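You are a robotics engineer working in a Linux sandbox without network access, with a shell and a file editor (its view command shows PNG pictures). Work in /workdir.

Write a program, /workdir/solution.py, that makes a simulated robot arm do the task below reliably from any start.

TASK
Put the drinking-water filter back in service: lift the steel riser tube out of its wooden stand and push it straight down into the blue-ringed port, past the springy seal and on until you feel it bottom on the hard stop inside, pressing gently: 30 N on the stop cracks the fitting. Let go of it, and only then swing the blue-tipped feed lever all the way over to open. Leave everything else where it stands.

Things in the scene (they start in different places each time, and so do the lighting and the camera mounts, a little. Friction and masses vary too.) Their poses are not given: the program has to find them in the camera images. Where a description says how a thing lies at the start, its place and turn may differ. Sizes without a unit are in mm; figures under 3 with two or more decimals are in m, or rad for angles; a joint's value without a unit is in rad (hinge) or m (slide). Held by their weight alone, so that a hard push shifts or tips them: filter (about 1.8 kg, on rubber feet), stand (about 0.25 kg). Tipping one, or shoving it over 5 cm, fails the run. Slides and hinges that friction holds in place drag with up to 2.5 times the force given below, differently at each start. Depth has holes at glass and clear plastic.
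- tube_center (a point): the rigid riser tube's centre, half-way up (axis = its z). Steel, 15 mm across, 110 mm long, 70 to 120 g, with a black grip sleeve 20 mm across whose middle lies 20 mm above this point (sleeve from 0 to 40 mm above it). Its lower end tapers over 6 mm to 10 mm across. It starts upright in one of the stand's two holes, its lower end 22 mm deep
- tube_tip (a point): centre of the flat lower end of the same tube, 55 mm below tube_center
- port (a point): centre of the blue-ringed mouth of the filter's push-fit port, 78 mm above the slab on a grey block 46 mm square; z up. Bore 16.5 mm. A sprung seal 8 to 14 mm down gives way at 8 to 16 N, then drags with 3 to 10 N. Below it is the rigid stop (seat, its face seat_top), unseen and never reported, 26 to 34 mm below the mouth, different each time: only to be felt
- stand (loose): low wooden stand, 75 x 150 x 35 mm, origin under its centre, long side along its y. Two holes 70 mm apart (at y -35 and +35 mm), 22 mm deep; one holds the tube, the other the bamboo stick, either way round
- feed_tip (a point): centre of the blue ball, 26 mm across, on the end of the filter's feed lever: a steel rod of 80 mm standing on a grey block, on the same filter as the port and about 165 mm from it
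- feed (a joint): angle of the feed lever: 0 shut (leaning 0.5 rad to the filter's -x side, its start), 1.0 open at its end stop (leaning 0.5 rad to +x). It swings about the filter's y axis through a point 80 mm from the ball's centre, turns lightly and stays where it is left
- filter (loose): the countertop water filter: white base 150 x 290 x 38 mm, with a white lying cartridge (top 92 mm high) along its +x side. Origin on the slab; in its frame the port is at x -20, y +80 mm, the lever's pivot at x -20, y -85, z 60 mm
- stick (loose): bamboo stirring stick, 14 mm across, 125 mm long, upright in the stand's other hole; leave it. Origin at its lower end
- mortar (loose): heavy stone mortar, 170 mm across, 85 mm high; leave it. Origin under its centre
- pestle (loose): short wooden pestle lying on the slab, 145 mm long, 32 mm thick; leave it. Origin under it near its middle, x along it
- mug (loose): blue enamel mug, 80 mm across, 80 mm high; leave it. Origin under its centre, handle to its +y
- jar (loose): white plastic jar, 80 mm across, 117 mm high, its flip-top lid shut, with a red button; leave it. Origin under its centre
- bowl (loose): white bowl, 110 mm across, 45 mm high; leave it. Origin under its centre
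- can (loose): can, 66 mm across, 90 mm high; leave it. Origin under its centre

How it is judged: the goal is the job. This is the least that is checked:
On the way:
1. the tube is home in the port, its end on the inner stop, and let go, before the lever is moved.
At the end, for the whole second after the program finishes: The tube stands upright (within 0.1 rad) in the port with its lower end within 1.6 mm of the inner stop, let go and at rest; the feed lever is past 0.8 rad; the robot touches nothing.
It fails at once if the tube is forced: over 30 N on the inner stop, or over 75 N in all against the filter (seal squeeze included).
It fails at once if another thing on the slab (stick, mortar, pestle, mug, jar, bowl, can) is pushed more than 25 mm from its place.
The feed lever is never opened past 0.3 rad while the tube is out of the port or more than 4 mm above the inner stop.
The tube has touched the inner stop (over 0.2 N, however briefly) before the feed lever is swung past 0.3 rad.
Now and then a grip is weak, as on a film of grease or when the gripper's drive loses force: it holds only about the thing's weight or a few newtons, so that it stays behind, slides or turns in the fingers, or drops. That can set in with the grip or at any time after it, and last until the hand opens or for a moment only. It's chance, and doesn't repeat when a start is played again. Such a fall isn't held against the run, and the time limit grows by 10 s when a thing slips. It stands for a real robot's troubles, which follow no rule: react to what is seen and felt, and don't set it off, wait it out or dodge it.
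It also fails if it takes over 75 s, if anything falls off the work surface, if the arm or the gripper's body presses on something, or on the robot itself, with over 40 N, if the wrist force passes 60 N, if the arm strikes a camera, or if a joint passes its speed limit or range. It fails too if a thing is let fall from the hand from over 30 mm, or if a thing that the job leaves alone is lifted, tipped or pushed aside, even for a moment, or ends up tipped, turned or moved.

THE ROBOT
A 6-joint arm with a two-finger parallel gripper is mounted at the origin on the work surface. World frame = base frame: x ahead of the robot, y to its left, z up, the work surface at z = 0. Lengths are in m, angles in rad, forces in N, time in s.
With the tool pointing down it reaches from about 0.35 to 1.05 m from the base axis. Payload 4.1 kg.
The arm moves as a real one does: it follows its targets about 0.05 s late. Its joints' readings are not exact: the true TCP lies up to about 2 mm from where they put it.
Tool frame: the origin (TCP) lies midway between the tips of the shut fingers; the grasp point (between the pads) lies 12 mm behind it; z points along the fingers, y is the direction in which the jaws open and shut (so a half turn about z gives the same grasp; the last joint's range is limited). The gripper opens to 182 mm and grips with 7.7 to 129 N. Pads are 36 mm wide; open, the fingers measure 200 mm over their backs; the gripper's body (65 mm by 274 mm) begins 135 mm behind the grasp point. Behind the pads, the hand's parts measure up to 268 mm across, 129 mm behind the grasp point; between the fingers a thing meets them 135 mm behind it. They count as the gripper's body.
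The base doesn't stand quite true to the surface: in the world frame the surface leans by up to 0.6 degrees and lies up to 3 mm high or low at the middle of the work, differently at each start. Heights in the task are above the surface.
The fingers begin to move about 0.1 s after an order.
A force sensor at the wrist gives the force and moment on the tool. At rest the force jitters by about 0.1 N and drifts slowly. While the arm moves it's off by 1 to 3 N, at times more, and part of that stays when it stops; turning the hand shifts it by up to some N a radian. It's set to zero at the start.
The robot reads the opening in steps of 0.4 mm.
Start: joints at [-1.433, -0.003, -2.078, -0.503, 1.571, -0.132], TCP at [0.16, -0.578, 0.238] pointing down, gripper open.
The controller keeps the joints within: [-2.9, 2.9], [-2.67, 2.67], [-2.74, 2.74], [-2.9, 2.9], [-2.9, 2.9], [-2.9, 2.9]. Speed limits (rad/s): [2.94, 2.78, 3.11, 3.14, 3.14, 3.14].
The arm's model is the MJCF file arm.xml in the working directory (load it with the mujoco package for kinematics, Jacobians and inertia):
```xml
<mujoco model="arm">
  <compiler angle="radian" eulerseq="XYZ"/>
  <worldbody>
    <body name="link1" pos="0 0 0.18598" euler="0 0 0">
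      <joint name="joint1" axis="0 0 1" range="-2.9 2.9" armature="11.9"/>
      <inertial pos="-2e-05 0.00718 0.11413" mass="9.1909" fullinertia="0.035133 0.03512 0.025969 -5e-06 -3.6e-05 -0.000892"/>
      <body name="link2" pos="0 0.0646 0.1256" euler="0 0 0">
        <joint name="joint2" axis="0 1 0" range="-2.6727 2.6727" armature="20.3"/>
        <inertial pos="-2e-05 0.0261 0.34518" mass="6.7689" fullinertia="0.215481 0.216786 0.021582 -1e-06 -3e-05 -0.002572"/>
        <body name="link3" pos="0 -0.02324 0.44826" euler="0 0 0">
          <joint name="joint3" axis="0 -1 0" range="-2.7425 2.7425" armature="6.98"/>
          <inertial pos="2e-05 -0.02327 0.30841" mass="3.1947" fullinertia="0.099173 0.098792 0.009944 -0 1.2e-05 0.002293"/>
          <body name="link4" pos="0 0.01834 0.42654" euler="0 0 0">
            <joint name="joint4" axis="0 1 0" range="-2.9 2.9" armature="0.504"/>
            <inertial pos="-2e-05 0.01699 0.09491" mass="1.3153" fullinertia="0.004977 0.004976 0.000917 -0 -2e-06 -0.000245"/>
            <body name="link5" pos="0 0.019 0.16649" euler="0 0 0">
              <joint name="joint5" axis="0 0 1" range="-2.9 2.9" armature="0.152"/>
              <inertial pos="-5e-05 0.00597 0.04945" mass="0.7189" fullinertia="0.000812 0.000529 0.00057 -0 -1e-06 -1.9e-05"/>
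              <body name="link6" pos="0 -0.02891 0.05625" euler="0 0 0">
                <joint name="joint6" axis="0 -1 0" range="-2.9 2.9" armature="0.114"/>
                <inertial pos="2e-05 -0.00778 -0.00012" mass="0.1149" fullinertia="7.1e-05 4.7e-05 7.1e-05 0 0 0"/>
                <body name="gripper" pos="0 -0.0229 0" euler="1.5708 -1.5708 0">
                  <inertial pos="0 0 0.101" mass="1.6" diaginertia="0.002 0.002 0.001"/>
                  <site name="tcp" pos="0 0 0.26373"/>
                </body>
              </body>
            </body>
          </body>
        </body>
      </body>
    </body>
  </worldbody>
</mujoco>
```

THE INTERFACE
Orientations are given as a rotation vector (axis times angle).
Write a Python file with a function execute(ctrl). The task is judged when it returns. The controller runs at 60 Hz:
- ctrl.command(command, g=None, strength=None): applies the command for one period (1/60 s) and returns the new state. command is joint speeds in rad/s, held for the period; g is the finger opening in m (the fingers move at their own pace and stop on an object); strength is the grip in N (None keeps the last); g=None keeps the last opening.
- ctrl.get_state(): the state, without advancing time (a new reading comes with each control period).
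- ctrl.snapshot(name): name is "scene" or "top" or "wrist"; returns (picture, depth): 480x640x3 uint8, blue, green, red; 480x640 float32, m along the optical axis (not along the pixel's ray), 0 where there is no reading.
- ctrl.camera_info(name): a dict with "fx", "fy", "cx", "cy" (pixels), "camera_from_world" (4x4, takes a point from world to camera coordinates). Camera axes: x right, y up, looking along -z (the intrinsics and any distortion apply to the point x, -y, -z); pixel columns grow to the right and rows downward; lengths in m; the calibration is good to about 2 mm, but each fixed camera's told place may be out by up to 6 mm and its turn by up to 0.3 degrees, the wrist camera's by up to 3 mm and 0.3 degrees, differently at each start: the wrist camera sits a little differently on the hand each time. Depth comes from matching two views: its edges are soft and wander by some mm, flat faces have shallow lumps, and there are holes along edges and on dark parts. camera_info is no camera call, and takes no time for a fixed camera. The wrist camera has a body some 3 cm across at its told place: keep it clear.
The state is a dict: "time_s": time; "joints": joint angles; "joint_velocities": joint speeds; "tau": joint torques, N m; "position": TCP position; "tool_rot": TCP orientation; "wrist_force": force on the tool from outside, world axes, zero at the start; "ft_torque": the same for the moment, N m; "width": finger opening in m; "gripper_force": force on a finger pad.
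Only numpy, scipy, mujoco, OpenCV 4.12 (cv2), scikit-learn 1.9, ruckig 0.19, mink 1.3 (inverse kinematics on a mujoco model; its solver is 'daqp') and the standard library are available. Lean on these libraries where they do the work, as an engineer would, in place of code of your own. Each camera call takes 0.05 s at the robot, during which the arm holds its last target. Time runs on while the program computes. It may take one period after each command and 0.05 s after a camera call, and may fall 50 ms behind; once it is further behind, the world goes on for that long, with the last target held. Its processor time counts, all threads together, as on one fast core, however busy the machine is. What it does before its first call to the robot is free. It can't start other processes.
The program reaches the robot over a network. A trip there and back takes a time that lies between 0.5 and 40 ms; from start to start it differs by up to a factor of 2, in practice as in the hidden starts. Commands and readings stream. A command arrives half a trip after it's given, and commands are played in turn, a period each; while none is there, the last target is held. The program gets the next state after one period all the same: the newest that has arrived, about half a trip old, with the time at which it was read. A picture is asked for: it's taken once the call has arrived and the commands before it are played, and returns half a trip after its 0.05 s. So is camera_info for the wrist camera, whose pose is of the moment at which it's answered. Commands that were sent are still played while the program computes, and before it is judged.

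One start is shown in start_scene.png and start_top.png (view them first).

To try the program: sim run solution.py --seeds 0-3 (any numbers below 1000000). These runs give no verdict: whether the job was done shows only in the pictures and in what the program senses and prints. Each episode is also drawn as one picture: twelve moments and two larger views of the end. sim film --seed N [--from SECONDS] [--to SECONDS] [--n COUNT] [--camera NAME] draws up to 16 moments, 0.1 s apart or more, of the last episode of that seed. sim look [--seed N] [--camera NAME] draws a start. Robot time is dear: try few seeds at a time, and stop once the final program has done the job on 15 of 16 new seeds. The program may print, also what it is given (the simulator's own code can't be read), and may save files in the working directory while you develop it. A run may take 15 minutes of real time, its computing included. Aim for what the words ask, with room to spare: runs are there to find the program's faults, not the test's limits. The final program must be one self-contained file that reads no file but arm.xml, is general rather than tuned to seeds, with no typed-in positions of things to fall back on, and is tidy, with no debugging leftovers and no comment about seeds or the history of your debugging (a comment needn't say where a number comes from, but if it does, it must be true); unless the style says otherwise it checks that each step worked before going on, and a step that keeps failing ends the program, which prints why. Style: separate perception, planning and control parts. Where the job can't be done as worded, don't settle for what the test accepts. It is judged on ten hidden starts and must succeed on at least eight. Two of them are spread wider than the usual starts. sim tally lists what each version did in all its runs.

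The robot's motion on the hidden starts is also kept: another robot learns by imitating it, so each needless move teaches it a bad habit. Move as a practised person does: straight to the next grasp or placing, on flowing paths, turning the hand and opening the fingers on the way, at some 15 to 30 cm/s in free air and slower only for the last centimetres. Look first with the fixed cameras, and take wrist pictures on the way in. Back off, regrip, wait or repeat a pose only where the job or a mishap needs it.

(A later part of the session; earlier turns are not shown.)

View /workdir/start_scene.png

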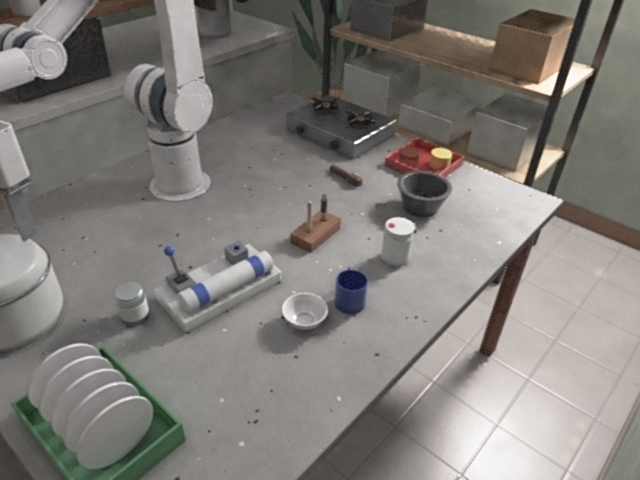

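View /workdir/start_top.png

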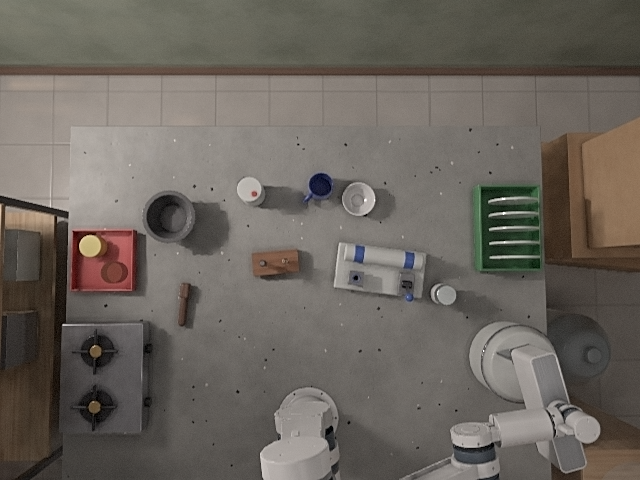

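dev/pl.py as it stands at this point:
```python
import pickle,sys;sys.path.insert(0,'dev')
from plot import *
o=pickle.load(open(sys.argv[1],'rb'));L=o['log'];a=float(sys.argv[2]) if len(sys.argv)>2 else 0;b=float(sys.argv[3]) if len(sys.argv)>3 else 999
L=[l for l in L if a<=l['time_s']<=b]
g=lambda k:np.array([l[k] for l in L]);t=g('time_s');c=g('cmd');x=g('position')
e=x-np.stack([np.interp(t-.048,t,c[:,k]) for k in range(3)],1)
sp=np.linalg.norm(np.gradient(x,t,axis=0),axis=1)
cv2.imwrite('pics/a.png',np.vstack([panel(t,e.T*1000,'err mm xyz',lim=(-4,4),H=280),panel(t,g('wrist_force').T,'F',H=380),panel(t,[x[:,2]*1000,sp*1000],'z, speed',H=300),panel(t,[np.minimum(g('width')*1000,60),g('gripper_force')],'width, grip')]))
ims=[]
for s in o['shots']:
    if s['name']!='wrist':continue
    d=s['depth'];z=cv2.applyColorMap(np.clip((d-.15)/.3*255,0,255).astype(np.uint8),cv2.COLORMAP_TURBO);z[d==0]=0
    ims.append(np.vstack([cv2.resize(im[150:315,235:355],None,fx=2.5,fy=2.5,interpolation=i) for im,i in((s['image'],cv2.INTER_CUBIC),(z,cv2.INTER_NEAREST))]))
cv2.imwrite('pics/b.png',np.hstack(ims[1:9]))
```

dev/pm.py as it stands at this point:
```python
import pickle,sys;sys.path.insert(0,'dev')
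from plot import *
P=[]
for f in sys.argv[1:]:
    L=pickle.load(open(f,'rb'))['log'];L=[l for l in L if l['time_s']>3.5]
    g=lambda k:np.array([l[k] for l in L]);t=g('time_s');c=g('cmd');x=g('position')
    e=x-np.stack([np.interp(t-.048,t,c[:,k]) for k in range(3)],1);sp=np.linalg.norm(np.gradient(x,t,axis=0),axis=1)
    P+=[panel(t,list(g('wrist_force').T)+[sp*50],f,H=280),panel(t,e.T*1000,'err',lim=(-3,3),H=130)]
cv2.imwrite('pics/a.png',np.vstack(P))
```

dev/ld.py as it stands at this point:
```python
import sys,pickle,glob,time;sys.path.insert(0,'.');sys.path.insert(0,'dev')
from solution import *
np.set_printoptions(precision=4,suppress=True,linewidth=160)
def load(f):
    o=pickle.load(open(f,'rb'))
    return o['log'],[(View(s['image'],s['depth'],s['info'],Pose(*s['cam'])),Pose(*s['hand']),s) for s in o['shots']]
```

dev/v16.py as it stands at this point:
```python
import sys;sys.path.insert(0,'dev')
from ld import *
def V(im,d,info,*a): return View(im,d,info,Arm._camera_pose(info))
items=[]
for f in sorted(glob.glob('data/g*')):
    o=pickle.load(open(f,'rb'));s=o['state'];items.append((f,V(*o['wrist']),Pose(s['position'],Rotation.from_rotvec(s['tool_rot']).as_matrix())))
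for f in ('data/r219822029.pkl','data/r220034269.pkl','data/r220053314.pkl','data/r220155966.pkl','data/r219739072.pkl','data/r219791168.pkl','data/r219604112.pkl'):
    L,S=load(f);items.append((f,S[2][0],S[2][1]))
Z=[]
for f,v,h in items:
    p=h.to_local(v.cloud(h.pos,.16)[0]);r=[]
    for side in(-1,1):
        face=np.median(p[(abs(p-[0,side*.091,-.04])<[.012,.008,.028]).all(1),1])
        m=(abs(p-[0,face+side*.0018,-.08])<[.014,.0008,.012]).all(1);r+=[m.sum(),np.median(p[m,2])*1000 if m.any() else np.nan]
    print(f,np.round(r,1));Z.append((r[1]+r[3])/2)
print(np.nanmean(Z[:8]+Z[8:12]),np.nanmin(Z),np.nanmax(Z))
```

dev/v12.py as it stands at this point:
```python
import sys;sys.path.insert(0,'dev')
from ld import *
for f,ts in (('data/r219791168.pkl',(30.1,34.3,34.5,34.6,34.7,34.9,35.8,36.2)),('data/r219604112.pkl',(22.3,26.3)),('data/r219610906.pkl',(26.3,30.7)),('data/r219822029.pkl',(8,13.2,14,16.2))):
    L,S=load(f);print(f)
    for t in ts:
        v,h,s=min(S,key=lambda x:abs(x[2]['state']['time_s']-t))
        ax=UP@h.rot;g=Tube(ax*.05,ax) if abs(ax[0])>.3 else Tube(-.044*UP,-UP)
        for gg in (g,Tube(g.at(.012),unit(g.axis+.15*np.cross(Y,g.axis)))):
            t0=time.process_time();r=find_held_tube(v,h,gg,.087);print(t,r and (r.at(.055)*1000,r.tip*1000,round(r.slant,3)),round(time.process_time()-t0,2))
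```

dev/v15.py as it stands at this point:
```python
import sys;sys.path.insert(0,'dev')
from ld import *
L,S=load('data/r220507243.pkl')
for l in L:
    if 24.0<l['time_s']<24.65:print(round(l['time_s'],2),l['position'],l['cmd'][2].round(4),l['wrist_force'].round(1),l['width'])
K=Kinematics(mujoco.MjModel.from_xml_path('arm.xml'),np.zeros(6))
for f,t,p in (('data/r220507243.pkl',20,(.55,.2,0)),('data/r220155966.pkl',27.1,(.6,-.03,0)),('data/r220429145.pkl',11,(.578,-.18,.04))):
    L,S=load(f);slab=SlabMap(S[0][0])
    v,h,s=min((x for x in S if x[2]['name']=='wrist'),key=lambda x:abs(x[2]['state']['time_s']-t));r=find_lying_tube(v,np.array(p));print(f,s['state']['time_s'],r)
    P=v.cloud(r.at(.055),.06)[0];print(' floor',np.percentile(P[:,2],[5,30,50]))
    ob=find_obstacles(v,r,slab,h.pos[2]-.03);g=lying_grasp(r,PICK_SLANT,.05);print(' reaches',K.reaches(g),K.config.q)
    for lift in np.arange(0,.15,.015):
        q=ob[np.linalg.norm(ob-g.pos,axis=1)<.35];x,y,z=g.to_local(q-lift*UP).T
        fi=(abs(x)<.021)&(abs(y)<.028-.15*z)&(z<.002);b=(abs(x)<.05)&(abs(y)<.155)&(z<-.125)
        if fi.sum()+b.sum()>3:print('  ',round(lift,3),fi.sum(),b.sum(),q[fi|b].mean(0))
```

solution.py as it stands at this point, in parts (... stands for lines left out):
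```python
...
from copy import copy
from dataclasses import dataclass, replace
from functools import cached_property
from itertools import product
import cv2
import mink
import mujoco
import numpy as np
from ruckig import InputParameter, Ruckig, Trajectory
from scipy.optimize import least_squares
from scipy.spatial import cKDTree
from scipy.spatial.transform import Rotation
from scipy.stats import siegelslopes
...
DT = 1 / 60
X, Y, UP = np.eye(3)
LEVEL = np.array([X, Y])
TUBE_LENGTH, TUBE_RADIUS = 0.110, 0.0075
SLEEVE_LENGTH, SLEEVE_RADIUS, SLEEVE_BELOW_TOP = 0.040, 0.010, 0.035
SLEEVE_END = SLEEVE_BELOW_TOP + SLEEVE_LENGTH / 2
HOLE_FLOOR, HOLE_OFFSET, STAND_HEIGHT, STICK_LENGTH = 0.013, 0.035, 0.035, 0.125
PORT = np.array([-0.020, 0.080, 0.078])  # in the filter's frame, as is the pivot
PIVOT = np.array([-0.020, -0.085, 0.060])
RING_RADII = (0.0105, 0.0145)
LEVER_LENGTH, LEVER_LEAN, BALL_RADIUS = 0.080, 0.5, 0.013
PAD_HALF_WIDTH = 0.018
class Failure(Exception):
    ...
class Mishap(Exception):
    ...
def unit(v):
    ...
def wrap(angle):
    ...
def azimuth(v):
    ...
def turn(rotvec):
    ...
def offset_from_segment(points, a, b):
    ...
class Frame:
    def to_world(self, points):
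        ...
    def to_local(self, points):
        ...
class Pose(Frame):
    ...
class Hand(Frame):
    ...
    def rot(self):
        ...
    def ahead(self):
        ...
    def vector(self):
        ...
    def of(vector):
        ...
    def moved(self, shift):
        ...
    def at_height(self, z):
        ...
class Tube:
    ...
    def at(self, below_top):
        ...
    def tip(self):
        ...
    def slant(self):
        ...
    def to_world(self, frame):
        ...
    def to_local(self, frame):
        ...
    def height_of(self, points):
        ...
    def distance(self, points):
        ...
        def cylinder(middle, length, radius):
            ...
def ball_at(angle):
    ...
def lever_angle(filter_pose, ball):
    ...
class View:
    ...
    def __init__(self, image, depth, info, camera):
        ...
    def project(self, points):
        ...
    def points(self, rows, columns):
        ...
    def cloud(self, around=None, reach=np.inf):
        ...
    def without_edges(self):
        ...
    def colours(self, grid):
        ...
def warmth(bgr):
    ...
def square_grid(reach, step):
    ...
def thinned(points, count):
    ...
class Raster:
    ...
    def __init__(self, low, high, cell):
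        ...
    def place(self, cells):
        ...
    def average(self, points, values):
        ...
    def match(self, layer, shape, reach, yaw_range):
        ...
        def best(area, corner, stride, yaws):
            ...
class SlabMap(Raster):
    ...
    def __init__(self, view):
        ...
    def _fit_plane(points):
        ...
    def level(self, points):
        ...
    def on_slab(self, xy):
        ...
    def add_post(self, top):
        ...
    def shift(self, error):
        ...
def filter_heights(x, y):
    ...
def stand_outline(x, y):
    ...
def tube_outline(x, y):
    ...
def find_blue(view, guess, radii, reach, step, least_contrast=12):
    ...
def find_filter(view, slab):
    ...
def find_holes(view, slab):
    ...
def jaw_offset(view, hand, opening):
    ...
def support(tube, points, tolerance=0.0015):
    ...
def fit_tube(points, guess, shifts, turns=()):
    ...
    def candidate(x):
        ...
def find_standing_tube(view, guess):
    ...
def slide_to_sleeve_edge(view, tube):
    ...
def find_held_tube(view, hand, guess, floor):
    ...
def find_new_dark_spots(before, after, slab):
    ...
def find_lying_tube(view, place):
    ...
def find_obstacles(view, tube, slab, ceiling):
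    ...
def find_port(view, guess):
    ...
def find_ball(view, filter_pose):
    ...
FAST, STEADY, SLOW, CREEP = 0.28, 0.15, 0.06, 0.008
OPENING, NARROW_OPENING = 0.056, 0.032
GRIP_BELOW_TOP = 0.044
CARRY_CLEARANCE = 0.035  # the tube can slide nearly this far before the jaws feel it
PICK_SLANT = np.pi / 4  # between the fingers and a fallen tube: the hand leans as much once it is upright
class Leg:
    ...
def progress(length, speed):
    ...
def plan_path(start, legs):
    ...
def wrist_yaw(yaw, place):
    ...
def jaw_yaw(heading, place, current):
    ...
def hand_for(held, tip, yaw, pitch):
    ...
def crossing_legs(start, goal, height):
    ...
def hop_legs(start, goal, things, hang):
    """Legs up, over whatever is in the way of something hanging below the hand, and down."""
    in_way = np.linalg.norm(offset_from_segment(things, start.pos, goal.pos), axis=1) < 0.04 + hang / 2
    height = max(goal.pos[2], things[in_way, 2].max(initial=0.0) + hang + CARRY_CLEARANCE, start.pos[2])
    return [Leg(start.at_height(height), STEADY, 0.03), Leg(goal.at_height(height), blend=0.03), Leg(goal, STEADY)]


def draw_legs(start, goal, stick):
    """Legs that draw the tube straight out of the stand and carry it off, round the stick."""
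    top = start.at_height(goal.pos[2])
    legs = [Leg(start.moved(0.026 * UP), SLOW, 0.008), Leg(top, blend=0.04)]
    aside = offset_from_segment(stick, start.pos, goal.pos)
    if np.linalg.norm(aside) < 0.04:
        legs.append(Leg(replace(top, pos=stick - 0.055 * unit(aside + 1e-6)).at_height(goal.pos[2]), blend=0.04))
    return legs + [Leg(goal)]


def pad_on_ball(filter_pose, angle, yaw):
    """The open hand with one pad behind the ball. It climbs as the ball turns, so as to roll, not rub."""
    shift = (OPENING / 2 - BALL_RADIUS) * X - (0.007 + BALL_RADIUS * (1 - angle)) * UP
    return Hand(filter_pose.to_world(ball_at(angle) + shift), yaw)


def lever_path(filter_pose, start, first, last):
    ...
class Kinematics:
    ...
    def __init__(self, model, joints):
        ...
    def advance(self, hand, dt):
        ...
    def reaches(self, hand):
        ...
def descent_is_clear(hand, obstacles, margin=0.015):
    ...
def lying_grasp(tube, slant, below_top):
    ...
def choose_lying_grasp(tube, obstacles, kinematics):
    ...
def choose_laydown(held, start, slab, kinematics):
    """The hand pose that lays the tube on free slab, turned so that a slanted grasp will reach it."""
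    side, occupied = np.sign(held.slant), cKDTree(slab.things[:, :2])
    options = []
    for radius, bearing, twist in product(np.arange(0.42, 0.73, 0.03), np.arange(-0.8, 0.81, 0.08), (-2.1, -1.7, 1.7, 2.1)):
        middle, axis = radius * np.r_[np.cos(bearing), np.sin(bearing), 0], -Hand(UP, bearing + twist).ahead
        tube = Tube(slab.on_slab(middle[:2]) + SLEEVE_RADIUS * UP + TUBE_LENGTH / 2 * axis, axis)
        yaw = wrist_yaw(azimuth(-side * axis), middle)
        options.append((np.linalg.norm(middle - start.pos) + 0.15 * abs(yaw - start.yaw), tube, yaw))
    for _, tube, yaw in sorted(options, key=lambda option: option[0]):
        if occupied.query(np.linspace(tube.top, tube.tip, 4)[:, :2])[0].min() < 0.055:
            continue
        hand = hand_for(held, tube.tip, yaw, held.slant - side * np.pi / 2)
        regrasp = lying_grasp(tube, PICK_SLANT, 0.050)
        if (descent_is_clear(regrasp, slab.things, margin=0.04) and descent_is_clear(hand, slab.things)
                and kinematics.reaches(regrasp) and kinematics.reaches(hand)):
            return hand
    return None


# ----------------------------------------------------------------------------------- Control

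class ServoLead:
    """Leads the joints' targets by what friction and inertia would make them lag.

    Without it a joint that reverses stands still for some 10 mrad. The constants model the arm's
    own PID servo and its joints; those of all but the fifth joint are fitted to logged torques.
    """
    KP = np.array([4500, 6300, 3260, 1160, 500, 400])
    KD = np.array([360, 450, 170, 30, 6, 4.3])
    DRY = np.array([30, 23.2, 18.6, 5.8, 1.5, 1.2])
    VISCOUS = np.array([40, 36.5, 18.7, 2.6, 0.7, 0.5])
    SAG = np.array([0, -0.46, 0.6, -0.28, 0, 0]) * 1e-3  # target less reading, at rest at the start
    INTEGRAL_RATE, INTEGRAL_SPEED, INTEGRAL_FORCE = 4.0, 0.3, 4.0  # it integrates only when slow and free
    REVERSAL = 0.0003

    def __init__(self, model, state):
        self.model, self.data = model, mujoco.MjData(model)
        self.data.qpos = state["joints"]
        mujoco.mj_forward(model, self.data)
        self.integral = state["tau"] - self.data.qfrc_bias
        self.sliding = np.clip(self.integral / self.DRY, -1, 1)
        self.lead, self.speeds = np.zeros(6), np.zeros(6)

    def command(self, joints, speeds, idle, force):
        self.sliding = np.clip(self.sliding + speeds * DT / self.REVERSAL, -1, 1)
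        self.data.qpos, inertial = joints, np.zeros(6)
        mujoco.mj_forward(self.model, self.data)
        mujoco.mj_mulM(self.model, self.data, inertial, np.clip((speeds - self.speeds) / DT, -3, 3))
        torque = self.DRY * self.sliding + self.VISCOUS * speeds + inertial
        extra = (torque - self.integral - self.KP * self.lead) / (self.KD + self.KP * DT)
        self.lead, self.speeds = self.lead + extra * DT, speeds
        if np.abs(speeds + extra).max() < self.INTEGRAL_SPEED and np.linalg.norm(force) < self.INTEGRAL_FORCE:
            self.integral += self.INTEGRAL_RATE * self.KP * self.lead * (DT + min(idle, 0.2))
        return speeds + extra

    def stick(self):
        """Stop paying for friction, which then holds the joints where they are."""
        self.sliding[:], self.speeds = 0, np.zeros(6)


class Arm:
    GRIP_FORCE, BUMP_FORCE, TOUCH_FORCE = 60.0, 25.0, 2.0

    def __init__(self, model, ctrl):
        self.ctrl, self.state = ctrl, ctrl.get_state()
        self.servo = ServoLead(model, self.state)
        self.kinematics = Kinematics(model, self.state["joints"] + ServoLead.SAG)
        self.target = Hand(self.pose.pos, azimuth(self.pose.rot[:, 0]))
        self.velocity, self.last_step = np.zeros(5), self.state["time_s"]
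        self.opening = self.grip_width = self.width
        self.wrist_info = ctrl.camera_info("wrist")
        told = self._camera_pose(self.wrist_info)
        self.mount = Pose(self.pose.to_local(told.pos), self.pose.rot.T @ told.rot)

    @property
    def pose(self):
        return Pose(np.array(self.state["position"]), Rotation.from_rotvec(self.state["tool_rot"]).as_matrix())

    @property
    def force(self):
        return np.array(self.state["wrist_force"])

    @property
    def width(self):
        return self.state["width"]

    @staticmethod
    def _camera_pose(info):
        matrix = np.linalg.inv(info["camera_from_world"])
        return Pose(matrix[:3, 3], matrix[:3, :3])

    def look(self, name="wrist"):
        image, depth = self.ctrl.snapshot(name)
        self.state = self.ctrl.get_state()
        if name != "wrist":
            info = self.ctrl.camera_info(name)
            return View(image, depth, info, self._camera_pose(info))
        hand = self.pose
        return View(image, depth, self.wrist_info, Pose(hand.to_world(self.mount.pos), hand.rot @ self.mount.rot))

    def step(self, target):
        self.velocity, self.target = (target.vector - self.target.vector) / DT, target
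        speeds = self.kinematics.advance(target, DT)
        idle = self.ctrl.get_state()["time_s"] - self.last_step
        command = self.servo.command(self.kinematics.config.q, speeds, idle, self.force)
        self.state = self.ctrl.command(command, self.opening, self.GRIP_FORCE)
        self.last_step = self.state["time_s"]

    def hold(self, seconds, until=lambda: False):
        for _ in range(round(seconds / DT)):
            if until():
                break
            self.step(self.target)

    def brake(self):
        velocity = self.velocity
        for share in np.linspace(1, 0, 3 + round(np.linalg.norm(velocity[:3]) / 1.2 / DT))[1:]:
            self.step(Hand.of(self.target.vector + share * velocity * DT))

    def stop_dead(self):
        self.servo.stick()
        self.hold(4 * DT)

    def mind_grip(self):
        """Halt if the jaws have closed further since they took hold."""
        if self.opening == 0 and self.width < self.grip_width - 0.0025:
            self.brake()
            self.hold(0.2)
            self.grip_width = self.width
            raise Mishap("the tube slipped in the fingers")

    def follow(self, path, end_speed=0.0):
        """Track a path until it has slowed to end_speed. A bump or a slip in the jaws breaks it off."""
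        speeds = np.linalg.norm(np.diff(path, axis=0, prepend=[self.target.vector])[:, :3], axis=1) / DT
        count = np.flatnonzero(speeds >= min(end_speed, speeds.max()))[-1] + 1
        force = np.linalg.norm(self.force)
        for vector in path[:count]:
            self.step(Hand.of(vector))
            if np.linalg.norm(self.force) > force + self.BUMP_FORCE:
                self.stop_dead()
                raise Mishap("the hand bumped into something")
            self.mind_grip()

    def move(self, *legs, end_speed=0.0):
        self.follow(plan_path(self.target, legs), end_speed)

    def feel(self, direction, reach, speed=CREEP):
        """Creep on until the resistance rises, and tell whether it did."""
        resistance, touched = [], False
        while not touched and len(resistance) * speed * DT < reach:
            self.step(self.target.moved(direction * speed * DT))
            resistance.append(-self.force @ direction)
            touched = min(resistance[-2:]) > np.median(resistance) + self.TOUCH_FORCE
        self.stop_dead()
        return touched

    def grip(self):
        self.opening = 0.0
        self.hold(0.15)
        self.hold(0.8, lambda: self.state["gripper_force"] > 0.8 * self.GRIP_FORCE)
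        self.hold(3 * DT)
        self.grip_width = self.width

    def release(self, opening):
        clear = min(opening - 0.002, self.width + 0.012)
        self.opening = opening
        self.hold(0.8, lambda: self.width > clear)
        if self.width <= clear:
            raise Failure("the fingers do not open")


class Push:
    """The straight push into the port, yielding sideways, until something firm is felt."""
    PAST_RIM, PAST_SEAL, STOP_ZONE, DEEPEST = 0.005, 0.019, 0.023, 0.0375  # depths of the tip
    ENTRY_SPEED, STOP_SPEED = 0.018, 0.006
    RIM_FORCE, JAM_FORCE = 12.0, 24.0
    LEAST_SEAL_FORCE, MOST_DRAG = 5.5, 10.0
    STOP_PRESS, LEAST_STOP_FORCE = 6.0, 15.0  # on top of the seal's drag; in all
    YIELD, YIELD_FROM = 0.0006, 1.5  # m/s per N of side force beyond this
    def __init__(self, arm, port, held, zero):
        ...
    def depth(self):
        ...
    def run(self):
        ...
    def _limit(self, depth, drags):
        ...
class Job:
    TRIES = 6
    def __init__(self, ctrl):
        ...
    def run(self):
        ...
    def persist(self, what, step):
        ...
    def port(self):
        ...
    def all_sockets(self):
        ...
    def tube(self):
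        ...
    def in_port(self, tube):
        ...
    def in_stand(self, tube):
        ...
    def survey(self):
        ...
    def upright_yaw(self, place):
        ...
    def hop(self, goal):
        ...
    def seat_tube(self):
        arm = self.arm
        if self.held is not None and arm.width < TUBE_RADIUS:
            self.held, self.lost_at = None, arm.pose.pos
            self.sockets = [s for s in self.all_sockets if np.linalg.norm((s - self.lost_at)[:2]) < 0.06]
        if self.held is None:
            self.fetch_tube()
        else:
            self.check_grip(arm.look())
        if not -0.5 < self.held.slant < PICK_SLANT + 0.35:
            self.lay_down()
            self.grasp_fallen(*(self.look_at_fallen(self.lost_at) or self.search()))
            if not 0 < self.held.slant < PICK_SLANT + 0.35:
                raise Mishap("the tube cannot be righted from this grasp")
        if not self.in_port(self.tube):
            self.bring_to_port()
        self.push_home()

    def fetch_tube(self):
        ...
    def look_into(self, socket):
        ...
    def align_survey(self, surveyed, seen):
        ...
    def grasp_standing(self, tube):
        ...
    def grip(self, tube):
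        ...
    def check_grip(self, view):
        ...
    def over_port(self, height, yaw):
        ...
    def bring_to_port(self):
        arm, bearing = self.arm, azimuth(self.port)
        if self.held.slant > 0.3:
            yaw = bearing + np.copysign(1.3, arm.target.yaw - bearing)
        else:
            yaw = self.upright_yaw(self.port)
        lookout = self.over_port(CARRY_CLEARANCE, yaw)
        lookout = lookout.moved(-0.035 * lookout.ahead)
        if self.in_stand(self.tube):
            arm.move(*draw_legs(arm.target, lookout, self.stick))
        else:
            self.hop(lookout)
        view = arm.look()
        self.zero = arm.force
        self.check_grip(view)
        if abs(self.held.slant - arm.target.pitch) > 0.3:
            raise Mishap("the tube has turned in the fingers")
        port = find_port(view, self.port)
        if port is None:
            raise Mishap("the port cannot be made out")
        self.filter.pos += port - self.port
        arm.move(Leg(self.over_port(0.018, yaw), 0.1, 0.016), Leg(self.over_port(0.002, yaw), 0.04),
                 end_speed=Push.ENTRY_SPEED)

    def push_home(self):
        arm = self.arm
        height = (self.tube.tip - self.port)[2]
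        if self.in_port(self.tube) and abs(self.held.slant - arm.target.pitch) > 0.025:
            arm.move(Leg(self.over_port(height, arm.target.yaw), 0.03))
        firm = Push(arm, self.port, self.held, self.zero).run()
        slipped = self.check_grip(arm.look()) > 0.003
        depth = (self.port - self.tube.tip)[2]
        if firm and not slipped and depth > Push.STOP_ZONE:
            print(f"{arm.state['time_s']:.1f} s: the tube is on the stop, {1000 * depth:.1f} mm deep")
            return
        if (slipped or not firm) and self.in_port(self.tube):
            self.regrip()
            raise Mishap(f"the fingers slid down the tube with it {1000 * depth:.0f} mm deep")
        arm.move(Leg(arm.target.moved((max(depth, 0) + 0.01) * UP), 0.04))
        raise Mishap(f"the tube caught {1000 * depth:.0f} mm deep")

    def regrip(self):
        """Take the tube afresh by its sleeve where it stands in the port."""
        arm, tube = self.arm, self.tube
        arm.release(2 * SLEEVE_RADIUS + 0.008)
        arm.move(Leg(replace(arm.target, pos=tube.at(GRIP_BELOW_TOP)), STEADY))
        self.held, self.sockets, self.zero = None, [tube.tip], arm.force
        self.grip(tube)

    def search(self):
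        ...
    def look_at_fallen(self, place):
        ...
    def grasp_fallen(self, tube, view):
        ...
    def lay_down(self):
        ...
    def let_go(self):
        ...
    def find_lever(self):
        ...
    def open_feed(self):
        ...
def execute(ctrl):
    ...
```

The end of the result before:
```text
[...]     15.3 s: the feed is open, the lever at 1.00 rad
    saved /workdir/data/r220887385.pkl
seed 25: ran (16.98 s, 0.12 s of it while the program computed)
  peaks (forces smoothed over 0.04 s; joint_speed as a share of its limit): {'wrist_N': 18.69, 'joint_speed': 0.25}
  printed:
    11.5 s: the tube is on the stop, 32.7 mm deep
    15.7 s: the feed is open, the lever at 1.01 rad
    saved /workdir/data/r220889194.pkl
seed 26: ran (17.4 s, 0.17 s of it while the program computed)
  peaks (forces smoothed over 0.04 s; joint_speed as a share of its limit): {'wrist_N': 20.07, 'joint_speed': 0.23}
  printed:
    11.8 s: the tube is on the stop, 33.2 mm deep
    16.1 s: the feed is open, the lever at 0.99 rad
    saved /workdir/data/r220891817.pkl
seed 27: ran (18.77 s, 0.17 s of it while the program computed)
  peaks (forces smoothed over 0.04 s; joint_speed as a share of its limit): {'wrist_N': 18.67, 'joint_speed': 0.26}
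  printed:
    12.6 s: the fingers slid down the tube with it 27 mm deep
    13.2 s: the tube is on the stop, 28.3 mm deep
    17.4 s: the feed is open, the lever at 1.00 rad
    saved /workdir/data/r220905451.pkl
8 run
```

```bash
cd /workdir; python dev/pl.py data/r220905451.pkl 8.5; cp pics/a.png pics/c.png; python dev/pm.py data/r220863085.pkl data/r220861033.pkl data/r220887385.pkl data/r220889194.pkl; python - <<'E'
import sys;sys.path.insert(0,'dev')
from ld import *
L,S=load('data/r220905451.pkl')
for v,h,s in S[4:8]:
    r=find_held_tube(v,h,Tube(-.044*UP,-UP),.087);print(s['state']['time_s'],h.pos,r)
E
```

View /workdir/pics/c.png

View /workdir/pics/a.png

```text
6.7 [0.5654 0.0364 0.1779] Tube(top=array([-0.0005,  0.    , -0.0453]), axis=array([-0.0079,  0.    , -1.    ]))
11.7167 [0.5575 0.0034 0.1054] Tube(top=array([-0.0009,  0.    , -0.0552]), axis=array([-0.0126,  0.    , -0.9999]))
12.65 [0.5574 0.0034 0.1171] Tube(top=array([-0.0002,  0.    , -0.0439]), axis=array([ 0.0017,  0.    , -1.    ]))
13.1583 [0.5582 0.0033 0.1163] Tube(top=array([ 0.   ,  0.   , -0.044]), axis=array([-0.0027,  0.    , -1.    ]))
```

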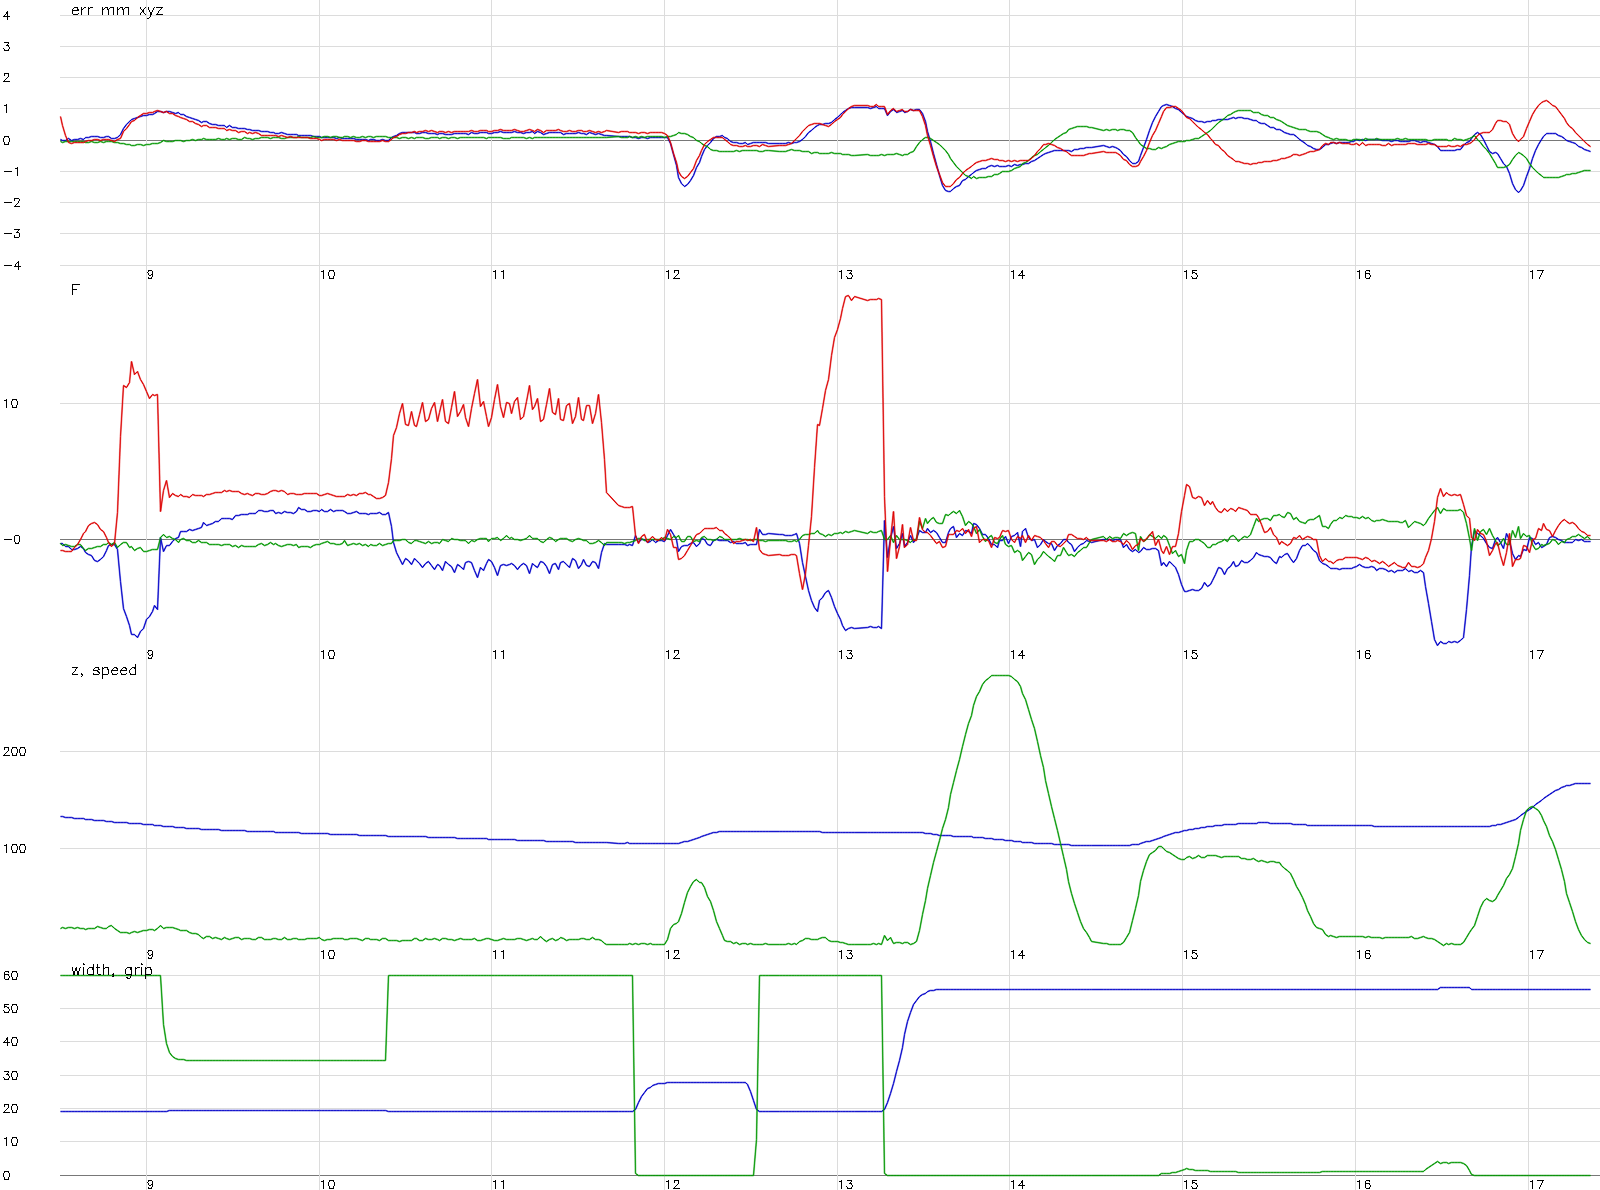

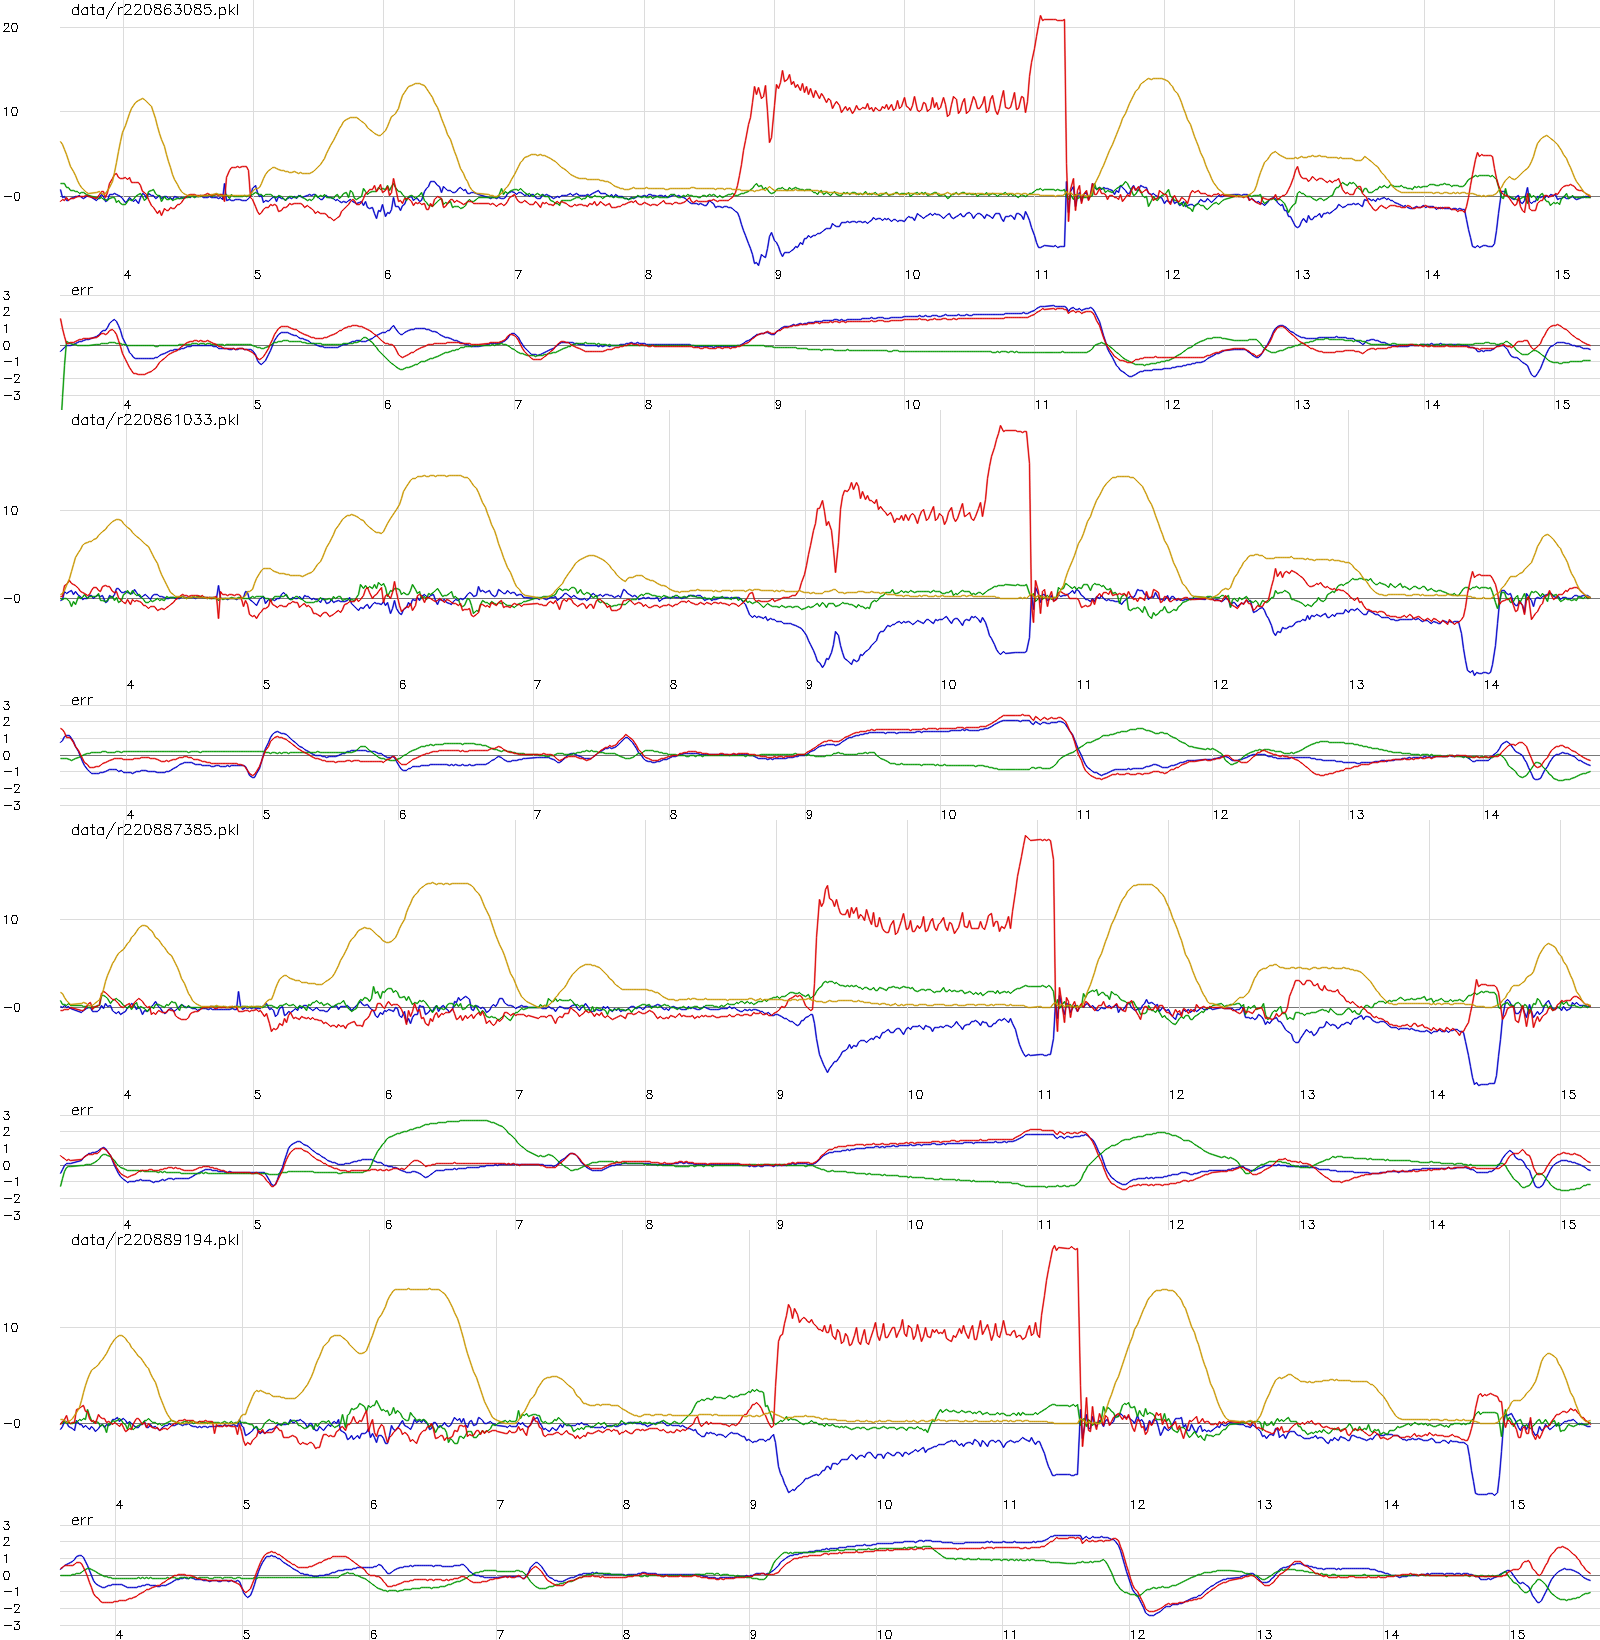

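```bash
cd /workdir; python - <<'E'
exec(open('dev/ed.py').read())
rep('''    RIM_FORCE, JAM_FORCE = 12.0, 24.0
    LEAST_SEAL_FORCE, MOST_DRAG = 5.5, 10.0
    STOP_PRESS, LEAST_STOP_FORCE = 6.0, 15.0  # on top of the seal's drag; in all
''','''    RIM_FORCE, JAM_FORCE = 12.0, 22.0
    LEAST_SEAL_FORCE, MOST_DRAG = 5.5, 13.0  # the drag includes rubbing on the bore
    STOP_PRESS, LEAST_STOP_FORCE = 6.0, 17.0  # on top of the drag; in all
''')
between("def draw_legs","def pad_on_ball",'''def draw_legs(start, goal, stick, things):
    """Legs that draw the tube straight out of the stand and carry it off: round the stick, over the rest."""
    def gaps(a, b):
        return np.linalg.norm(offset_from_segment(things, a, b), axis=1)

    in_way = (gaps(start.pos, goal.pos) < 0.04) & (gaps(start.pos, stick) > 0.03)
    height = max(goal.pos[2], things[in_way, 2].max(initial=0.0) + TUBE_LENGTH - GRIP_BELOW_TOP + 0.02)
    top = start.at_height(height)
    legs = [Leg(start.moved(0.026 * UP), SLOW, 0.008), Leg(top, blend=0.04)]
    aside = offset_from_segment(stick, start.pos, goal.pos)
    if np.linalg.norm(aside) < 0.04:
        legs.append(Leg(replace(top, pos=stick - 0.055 * unit(aside + 1e-6)).at_height(height), blend=0.04))
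    return legs + [Leg(goal.at_height(height), blend=0.02), Leg(goal, STEADY)]


''')
rep("draw_legs(arm.target, lookout, self.stick)","draw_legs(arm.target, lookout, self.stick, self.slab.things)")
rep('''            self.check_grip(arm.look())
        if not -0.5''','''            self.check_grip(arm.look())
            if self.in_stand(self.tube):
                self.regrip(Tube(self.hole + TUBE_LENGTH * UP, UP))
        if not -0.5''')
rep("            self.regrip()\n","            self.regrip(self.tube)\n")
rep('''    def regrip(self):
        """Take the tube afresh by its sleeve where it stands in the port."""
        arm, tube = self.arm, self.tube
''','''    def regrip(self, tube):
        """Take the tube afresh by its sleeve where it stands."""
        arm = self.arm
''')
save()
E
cat > dev/v17.py <<'E'
import sys;sys.path.insert(0,'dev')
from ld import *
import solution as so
for f in sorted(glob.glob('data/r2195*')+glob.glob('data/r2208*')+glob.glob('data/r2209*')+['data/r219739072.pkl','data/r219822029.pkl','data/r220053314.pkl','data/r220406737.pkl','data/r220429145.pkl']):
    L,S=load(f);top=S[0][0];slab=SlabMap(top);H=find_holes(top,slab);F=find_filter(top,slab)
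    rod=square_grid(.008,.002)@LEVEL+(np.linspace(.5,1,6)*.11)[:,None,None,None]*UP
    w=[np.percentile(warmth(top.colours(h+rod)),20) for h in H]
    v,h,s=S[3];t=find_standing_tube(v,Tube(H[0]+.11*UP,UP));err=t.tip-H[0]
    P,C=v.cloud(t.top,.005);P2,C2=v.cloud(H[1]+err+.125*UP,.012)
    wood=np.clip((slab.warmth-np.median(slab.warmth))/.12,0,1)*(abs(slab.height-.035)<.018)
    out=[f[-10:-4],np.round(w,3),'share',round(slab.match(wood,stand_outline,.1,np.pi)[2],2),'err',np.round(err*1000),'top',np.median(warmth(C)).round(3),'stick',np.median(warmth(C2)).round(3) if len(C2) else None,'slab',np.median(slab.warmth).round(3),'stick as tube',find_standing_tube(v,Tube(H[1]+err+.11*UP,UP)) is not None]
    v=S[-1][0];P,C=v.cloud(F.to_world(ball_at(1))+err,.013)
    if len(C):out+=['ball',np.percentile(warmth(C),[50,90]).round(2)]
    port=F.to_world(PORT)+err
    legs=draw_legs(Hand(t.at(.044),-1.5),Hand(port+.101*UP+.035*Y,-1.5),H[1]+err,slab.things+err)
    print(*out,'rise',round((legs[1].goal.pos[2]-legs[-1].goal.pos[2])*1000))
E
OMP_NUM_THREADS=1 python dev/v17.py
```

```text
506863 [0.048 0.127] share 0.74 err [-6.  1.  3.] top -0.009 stick 0.079 slab 0.032 stick as tube False ball [-0.19 -0.07] rise 0
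507903 [0.065 0.115] share 0.8 err [-0. -4. -5.] top -0.015 stick None slab 0.034 stick as tube False ball [-0.22 -0.14] rise 0
510196 [0.056 0.13 ] share 0.73 err [-2. -7. -5.] top -0.016 stick None slab 0.039 stick as tube False ball [-0.15 -0.05] rise 0
510456 [0.067 0.129] share 0.87 err [-3. -1. -3.] top -0.004 stick 0.09 slab 0.033 stick as tube False ball [-0.21 -0.16] rise 0
739072 [0.059 0.113] share 0.79 err [2. 1. 1.] top -0.014 stick 0.078 slab 0.037 stick as tube False ball [-0.22 -0.14] rise 0
822029 [0.037 0.124] share 0.73 err [-1.  5. -7.] top -0.02 stick None slab 0.043 stick as tube False ball [-0.19 -0.13] rise 0
053314 [0.047 0.123] share 0.83 err [-0. -5. -8.] top -0.023 stick None slab 0.028 stick as tube False rise 0
406737 [0.062 0.136] share 0.86 err [-12.  -2.   3.] top -0.011 stick None slab 0.035 stick as tube False ball [-0.14 -0.1 ] rise 0
429145 [0.05  0.151] share 0.8 err [8. 1. 2.] top -0.013 stick None slab 0.033 stick as tube False rise 0
861033 [0.035 0.117] share 0.87 err [-0.  4. -9.] top -0.015 stick 0.079 slab 0.027 stick as tube False ball [-0.18 -0.07] rise 0
861698 [0.047 0.125] share 0.76 err [ 1. -0.  1.] top -0.023 stick None slab 0.032 stick as tube False ball [-0.24 -0.1 ] rise 0
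863046 [0.043 0.132] share 0.68 err [ -7. -12. -10.] top -0.01 stick 0.092 slab 0.043 stick as tube False ball [-0.16 -0.09] rise 0
863085 [0.047 0.152] share 0.85 err [-1.  4.  6.] top -0.017 stick None slab 0.028 stick as tube False ball [-0.21 -0.14] rise 0
887385 [0.048 0.134] share 0.84 err [  8. -14.   2.] top -0.012 stick 0.089 slab 0.038 stick as tube False ball [-0.22 -0.13] rise 0
889194 [0.047 0.103] share 0.74 err [ 7. -3. -2.] top -0.015 stick 0.079 slab 0.032 stick as tube False ball [-0.22 -0.13] rise 0
891817 [0.045 0.125] share 0.84 err [ 4. -1.  4.] top -0.016 stick None slab 0.025 stick as tube False ball [-0.18 -0.07] rise 0
905451 [0.041 0.124] share 0.87 err [ 2.  3. -1.] top -0.02 stick None slab 0.029 stick as tube False ball [-0.22 -0.16] rise 0
```

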